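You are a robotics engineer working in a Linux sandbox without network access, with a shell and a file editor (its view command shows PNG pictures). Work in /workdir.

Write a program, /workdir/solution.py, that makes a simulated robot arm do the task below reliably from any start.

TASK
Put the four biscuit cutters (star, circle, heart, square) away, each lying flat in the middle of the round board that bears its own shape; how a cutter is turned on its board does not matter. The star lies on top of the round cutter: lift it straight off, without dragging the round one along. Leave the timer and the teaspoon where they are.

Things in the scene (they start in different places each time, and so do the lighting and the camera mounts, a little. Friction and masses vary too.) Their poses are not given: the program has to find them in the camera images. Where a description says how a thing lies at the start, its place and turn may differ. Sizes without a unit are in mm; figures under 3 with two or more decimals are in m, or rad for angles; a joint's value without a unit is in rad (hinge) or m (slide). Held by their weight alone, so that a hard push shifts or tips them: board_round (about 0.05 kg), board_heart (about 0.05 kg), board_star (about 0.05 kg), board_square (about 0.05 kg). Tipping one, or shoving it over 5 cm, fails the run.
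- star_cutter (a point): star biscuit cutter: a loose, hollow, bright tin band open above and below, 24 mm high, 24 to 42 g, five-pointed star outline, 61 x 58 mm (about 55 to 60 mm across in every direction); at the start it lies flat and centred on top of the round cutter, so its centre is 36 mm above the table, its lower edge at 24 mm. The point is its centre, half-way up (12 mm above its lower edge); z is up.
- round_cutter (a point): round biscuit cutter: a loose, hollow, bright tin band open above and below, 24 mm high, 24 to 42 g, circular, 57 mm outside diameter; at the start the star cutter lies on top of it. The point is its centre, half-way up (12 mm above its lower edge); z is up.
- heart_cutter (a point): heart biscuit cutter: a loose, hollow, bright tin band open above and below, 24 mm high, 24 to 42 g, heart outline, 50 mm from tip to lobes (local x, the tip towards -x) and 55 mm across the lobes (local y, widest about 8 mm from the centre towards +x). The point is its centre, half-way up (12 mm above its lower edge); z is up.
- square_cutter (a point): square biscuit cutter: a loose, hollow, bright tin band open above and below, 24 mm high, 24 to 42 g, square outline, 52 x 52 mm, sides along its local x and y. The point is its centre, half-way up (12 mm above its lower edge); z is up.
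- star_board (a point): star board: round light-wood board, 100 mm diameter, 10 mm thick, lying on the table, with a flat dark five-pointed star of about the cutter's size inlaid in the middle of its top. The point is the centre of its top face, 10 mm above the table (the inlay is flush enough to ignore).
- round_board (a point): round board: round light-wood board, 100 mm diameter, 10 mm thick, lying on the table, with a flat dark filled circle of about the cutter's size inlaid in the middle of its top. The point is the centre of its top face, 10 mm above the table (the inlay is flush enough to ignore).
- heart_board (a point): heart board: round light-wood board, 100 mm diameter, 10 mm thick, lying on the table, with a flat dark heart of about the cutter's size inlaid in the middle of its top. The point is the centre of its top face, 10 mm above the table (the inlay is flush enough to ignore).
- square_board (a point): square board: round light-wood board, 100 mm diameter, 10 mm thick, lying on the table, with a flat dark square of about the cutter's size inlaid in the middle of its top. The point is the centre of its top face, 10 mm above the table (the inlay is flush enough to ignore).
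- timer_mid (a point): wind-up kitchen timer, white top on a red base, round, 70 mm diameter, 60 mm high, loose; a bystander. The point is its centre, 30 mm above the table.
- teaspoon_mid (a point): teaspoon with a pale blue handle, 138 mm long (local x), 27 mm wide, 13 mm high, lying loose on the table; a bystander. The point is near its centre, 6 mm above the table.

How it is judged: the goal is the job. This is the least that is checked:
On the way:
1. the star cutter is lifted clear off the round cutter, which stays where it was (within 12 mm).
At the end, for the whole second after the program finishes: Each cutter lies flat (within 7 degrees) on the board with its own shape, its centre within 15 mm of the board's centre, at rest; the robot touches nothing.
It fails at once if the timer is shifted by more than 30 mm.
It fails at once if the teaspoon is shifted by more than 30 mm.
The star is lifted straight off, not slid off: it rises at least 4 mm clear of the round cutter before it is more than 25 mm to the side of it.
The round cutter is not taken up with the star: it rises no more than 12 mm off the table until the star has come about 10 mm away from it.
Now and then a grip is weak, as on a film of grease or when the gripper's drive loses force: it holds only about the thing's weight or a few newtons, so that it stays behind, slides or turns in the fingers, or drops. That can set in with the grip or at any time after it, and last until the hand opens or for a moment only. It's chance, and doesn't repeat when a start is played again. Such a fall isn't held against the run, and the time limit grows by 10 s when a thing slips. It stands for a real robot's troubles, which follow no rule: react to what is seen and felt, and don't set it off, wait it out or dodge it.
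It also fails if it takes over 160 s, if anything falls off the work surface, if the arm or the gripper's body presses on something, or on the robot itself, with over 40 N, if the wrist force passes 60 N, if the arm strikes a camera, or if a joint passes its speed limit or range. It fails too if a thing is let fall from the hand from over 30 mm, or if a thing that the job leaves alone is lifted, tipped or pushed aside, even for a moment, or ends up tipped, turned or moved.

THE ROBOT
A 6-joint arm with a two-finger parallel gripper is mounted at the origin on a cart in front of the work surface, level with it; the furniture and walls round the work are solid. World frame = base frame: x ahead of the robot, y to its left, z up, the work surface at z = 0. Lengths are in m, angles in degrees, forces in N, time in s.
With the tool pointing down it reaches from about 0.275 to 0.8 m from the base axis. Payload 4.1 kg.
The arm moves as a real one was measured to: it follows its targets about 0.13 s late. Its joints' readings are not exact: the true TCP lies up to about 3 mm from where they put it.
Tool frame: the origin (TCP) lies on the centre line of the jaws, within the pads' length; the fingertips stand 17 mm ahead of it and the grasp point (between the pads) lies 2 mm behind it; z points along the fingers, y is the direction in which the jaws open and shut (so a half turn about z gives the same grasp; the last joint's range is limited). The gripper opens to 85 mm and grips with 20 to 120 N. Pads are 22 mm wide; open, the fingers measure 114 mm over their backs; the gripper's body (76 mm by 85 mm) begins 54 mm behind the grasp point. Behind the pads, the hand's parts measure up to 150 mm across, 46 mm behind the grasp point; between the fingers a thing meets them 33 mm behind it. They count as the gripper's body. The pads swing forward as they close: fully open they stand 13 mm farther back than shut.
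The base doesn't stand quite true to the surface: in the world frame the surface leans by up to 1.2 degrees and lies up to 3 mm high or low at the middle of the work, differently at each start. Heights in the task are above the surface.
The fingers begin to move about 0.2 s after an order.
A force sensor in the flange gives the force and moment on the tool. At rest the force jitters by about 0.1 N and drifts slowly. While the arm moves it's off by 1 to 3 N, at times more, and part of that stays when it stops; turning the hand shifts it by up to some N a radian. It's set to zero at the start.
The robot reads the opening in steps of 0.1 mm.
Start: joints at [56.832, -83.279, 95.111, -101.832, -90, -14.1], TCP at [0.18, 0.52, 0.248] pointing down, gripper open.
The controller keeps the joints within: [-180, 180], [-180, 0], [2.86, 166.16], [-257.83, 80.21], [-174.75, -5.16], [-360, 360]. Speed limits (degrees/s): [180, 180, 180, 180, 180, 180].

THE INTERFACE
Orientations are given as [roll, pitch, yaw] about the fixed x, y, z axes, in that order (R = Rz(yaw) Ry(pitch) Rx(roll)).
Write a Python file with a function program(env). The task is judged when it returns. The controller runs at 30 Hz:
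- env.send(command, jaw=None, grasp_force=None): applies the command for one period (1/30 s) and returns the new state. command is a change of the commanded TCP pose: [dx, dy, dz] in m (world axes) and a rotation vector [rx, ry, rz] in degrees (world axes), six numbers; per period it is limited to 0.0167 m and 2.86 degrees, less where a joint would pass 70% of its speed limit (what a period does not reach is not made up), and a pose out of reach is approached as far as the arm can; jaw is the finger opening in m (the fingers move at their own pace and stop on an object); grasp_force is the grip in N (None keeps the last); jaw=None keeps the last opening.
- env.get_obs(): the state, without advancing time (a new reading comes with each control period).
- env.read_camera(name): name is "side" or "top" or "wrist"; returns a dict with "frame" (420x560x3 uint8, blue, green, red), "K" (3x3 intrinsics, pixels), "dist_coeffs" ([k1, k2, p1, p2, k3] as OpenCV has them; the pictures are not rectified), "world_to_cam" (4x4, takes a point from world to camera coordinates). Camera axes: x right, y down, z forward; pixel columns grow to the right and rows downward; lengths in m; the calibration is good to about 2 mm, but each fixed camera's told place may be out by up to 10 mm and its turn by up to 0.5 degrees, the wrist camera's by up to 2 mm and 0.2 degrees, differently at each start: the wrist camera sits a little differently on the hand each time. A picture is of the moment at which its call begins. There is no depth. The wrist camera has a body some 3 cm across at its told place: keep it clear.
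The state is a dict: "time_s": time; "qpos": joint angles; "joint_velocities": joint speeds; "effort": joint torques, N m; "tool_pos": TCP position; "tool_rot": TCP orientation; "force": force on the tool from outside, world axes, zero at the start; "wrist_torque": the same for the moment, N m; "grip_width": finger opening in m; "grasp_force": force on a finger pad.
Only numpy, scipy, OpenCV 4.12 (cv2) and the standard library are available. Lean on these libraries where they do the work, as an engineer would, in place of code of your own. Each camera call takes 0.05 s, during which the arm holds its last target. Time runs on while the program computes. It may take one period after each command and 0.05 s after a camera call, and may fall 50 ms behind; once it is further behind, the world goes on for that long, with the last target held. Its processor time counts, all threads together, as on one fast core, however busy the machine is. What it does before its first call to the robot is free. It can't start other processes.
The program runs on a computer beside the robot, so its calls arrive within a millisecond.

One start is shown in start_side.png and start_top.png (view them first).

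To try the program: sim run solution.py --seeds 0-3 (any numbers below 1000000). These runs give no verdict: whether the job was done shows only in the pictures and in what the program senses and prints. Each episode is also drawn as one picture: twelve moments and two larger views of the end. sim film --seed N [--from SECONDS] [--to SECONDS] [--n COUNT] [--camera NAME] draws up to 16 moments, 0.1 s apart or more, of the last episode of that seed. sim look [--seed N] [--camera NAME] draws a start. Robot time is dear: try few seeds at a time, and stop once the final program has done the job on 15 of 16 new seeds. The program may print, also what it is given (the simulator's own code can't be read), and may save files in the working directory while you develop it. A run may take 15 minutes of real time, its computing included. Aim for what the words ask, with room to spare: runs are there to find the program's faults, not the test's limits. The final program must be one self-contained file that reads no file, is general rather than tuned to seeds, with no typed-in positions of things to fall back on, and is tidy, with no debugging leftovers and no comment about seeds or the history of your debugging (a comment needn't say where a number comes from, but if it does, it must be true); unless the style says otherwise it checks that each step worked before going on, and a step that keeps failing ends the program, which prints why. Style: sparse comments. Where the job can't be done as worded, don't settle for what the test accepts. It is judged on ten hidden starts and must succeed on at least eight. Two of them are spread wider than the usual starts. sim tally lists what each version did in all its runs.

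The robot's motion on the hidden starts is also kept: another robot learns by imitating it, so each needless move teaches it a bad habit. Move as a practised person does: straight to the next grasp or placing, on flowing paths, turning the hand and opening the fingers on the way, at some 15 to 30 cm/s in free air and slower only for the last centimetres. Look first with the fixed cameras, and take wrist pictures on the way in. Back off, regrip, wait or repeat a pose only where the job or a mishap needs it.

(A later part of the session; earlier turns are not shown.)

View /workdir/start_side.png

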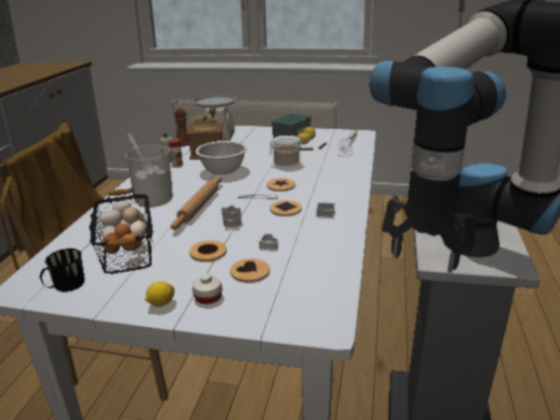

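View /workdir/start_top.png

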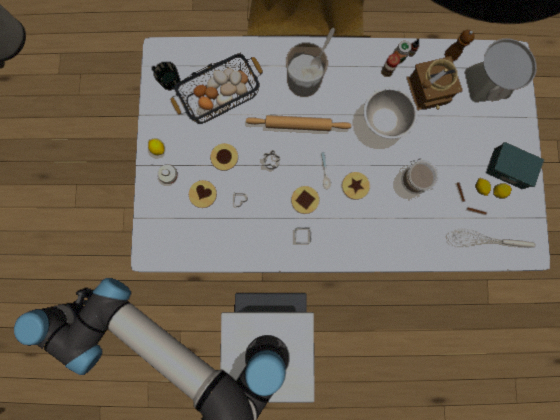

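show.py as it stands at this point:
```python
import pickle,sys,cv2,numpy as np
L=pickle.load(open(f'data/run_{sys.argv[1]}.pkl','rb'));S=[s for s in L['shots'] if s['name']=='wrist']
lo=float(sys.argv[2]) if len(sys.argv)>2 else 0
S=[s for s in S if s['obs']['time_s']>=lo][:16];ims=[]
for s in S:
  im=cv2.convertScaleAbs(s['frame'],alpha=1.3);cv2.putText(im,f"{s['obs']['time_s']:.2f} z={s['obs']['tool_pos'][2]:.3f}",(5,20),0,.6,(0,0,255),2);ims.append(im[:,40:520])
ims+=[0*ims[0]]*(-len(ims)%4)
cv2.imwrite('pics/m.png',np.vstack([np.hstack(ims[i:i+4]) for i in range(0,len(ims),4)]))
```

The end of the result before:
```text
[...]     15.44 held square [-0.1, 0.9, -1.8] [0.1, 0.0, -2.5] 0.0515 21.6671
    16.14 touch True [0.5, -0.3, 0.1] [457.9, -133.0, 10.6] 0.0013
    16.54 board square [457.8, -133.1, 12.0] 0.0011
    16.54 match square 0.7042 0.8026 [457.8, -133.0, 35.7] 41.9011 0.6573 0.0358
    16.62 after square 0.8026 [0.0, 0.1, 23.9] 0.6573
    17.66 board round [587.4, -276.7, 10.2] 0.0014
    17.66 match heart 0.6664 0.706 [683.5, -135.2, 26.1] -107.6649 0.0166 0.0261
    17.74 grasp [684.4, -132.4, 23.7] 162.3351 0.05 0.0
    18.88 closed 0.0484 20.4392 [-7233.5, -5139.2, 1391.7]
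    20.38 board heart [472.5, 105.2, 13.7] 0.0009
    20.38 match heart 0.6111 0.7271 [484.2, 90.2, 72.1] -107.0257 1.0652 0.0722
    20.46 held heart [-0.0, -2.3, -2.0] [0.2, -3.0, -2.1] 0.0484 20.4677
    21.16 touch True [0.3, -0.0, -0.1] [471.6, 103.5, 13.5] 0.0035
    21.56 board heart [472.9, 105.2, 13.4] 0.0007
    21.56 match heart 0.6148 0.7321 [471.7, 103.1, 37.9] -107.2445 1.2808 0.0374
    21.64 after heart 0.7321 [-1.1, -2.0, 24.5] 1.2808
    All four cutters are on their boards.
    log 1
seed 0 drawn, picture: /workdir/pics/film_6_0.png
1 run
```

View /workdir/pics/film_6_0.png

```bash
cd /workdir; python3 -c "import matplotlib" ; cat > plot.py <<'E'
import pickle,sys,cv2,numpy as np
L=pickle.load(open(f'data/run_{sys.argv[1]}.pkl','rb'));O=[o for _,_,o in L['obs']]
t=np.array([o['time_s'] for o in O]);P=np.array([o['tool_pos'] for o in O]);F=np.array([o['force'] for o in O])
v=np.r_[0,np.linalg.norm(np.diff(P,axis=0),axis=1)/np.diff(t)]
rows=[('z',P[:,2],0,.16),('speed',v,0,.35),('yaw',np.unwrap([o['tool_rot'][2] for o in O],period=360),-60,240),('width',np.array([o['grip_width'] for o in O]),.04,.09),('gf',np.array([o['grasp_force'] for o in O]),0,30),('|F|',np.linalg.norm(F,axis=1),0,30)]
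W=1800;im=np.full((len(rows)*170,W,3),255,'u1')
for k,(n,y,a,b) in enumerate(rows):
  for s in range(int(t[-1])+1): cv2.line(im,(int(s/t[-1]*W),k*170),(int(s/t[-1]*W),k*170+165),(225,225,225));cv2.putText(im,str(s),(int(s/t[-1]*W),k*170+165),0,.35,(0,0,0))
  cv2.polylines(im,[np.c_[t/t[-1]*W,k*170+165-np.clip((y-a)/(b-a),0,1)*160].astype('i4')],False,(200,0,0),1,cv2.LINE_AA);cv2.putText(im,f'{n} {a}..{b}',(5,k*170+15),0,.5,(0,0,255))
cv2.imwrite('pics/p.png',im)
E
python3 plot.py 1
```

View /workdir/pics/p.png

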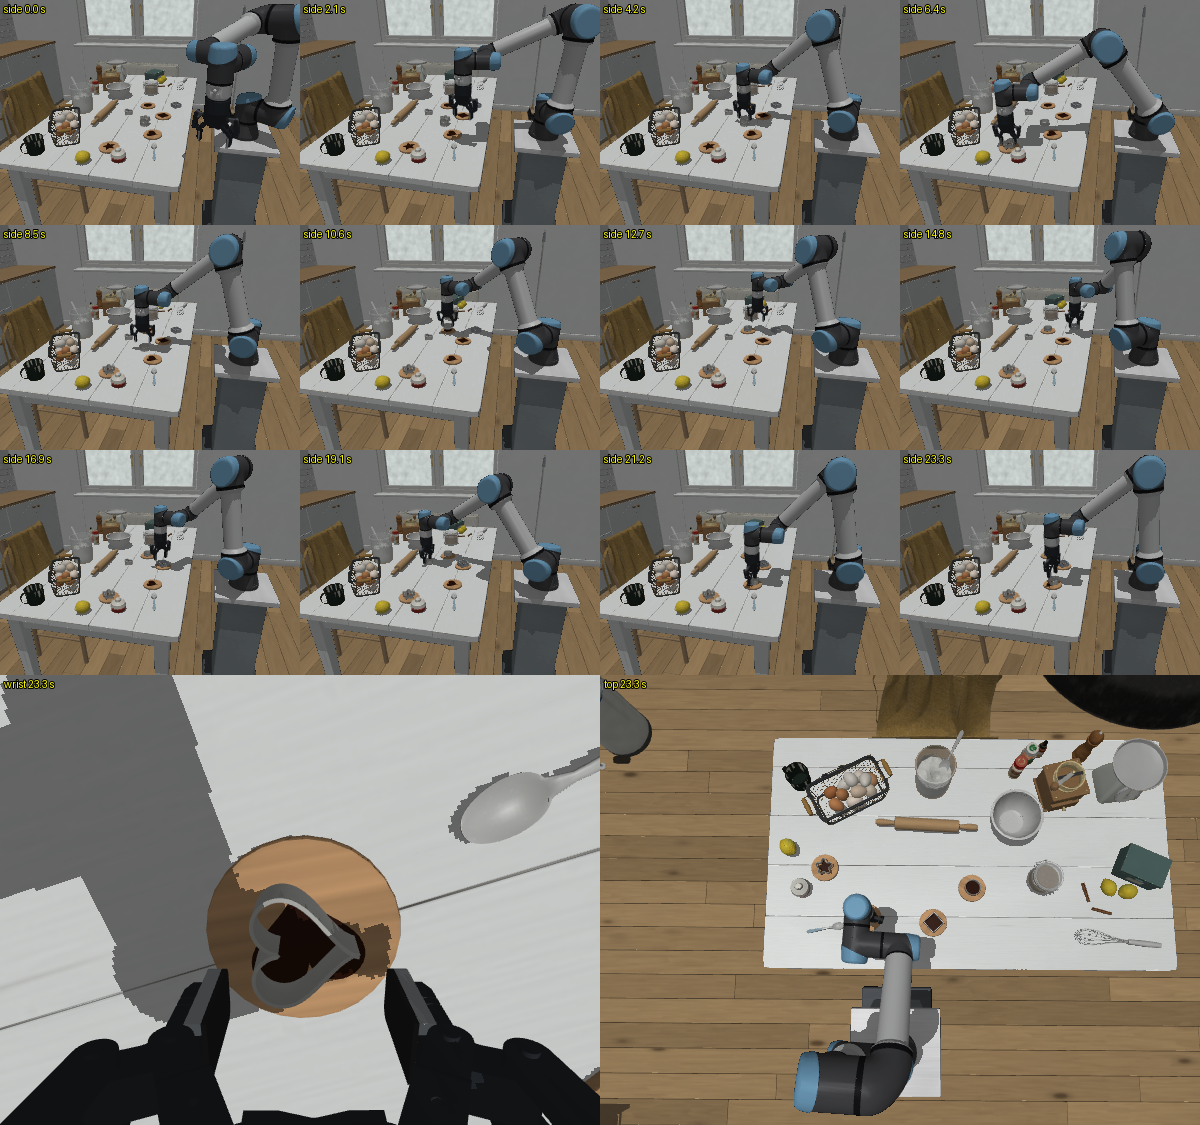

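```text
Traceback (most recent call last):
  File "<string>", line 1, in <module>
    import matplotlib
ModuleNotFoundError: No module named 'matplotlib'
```

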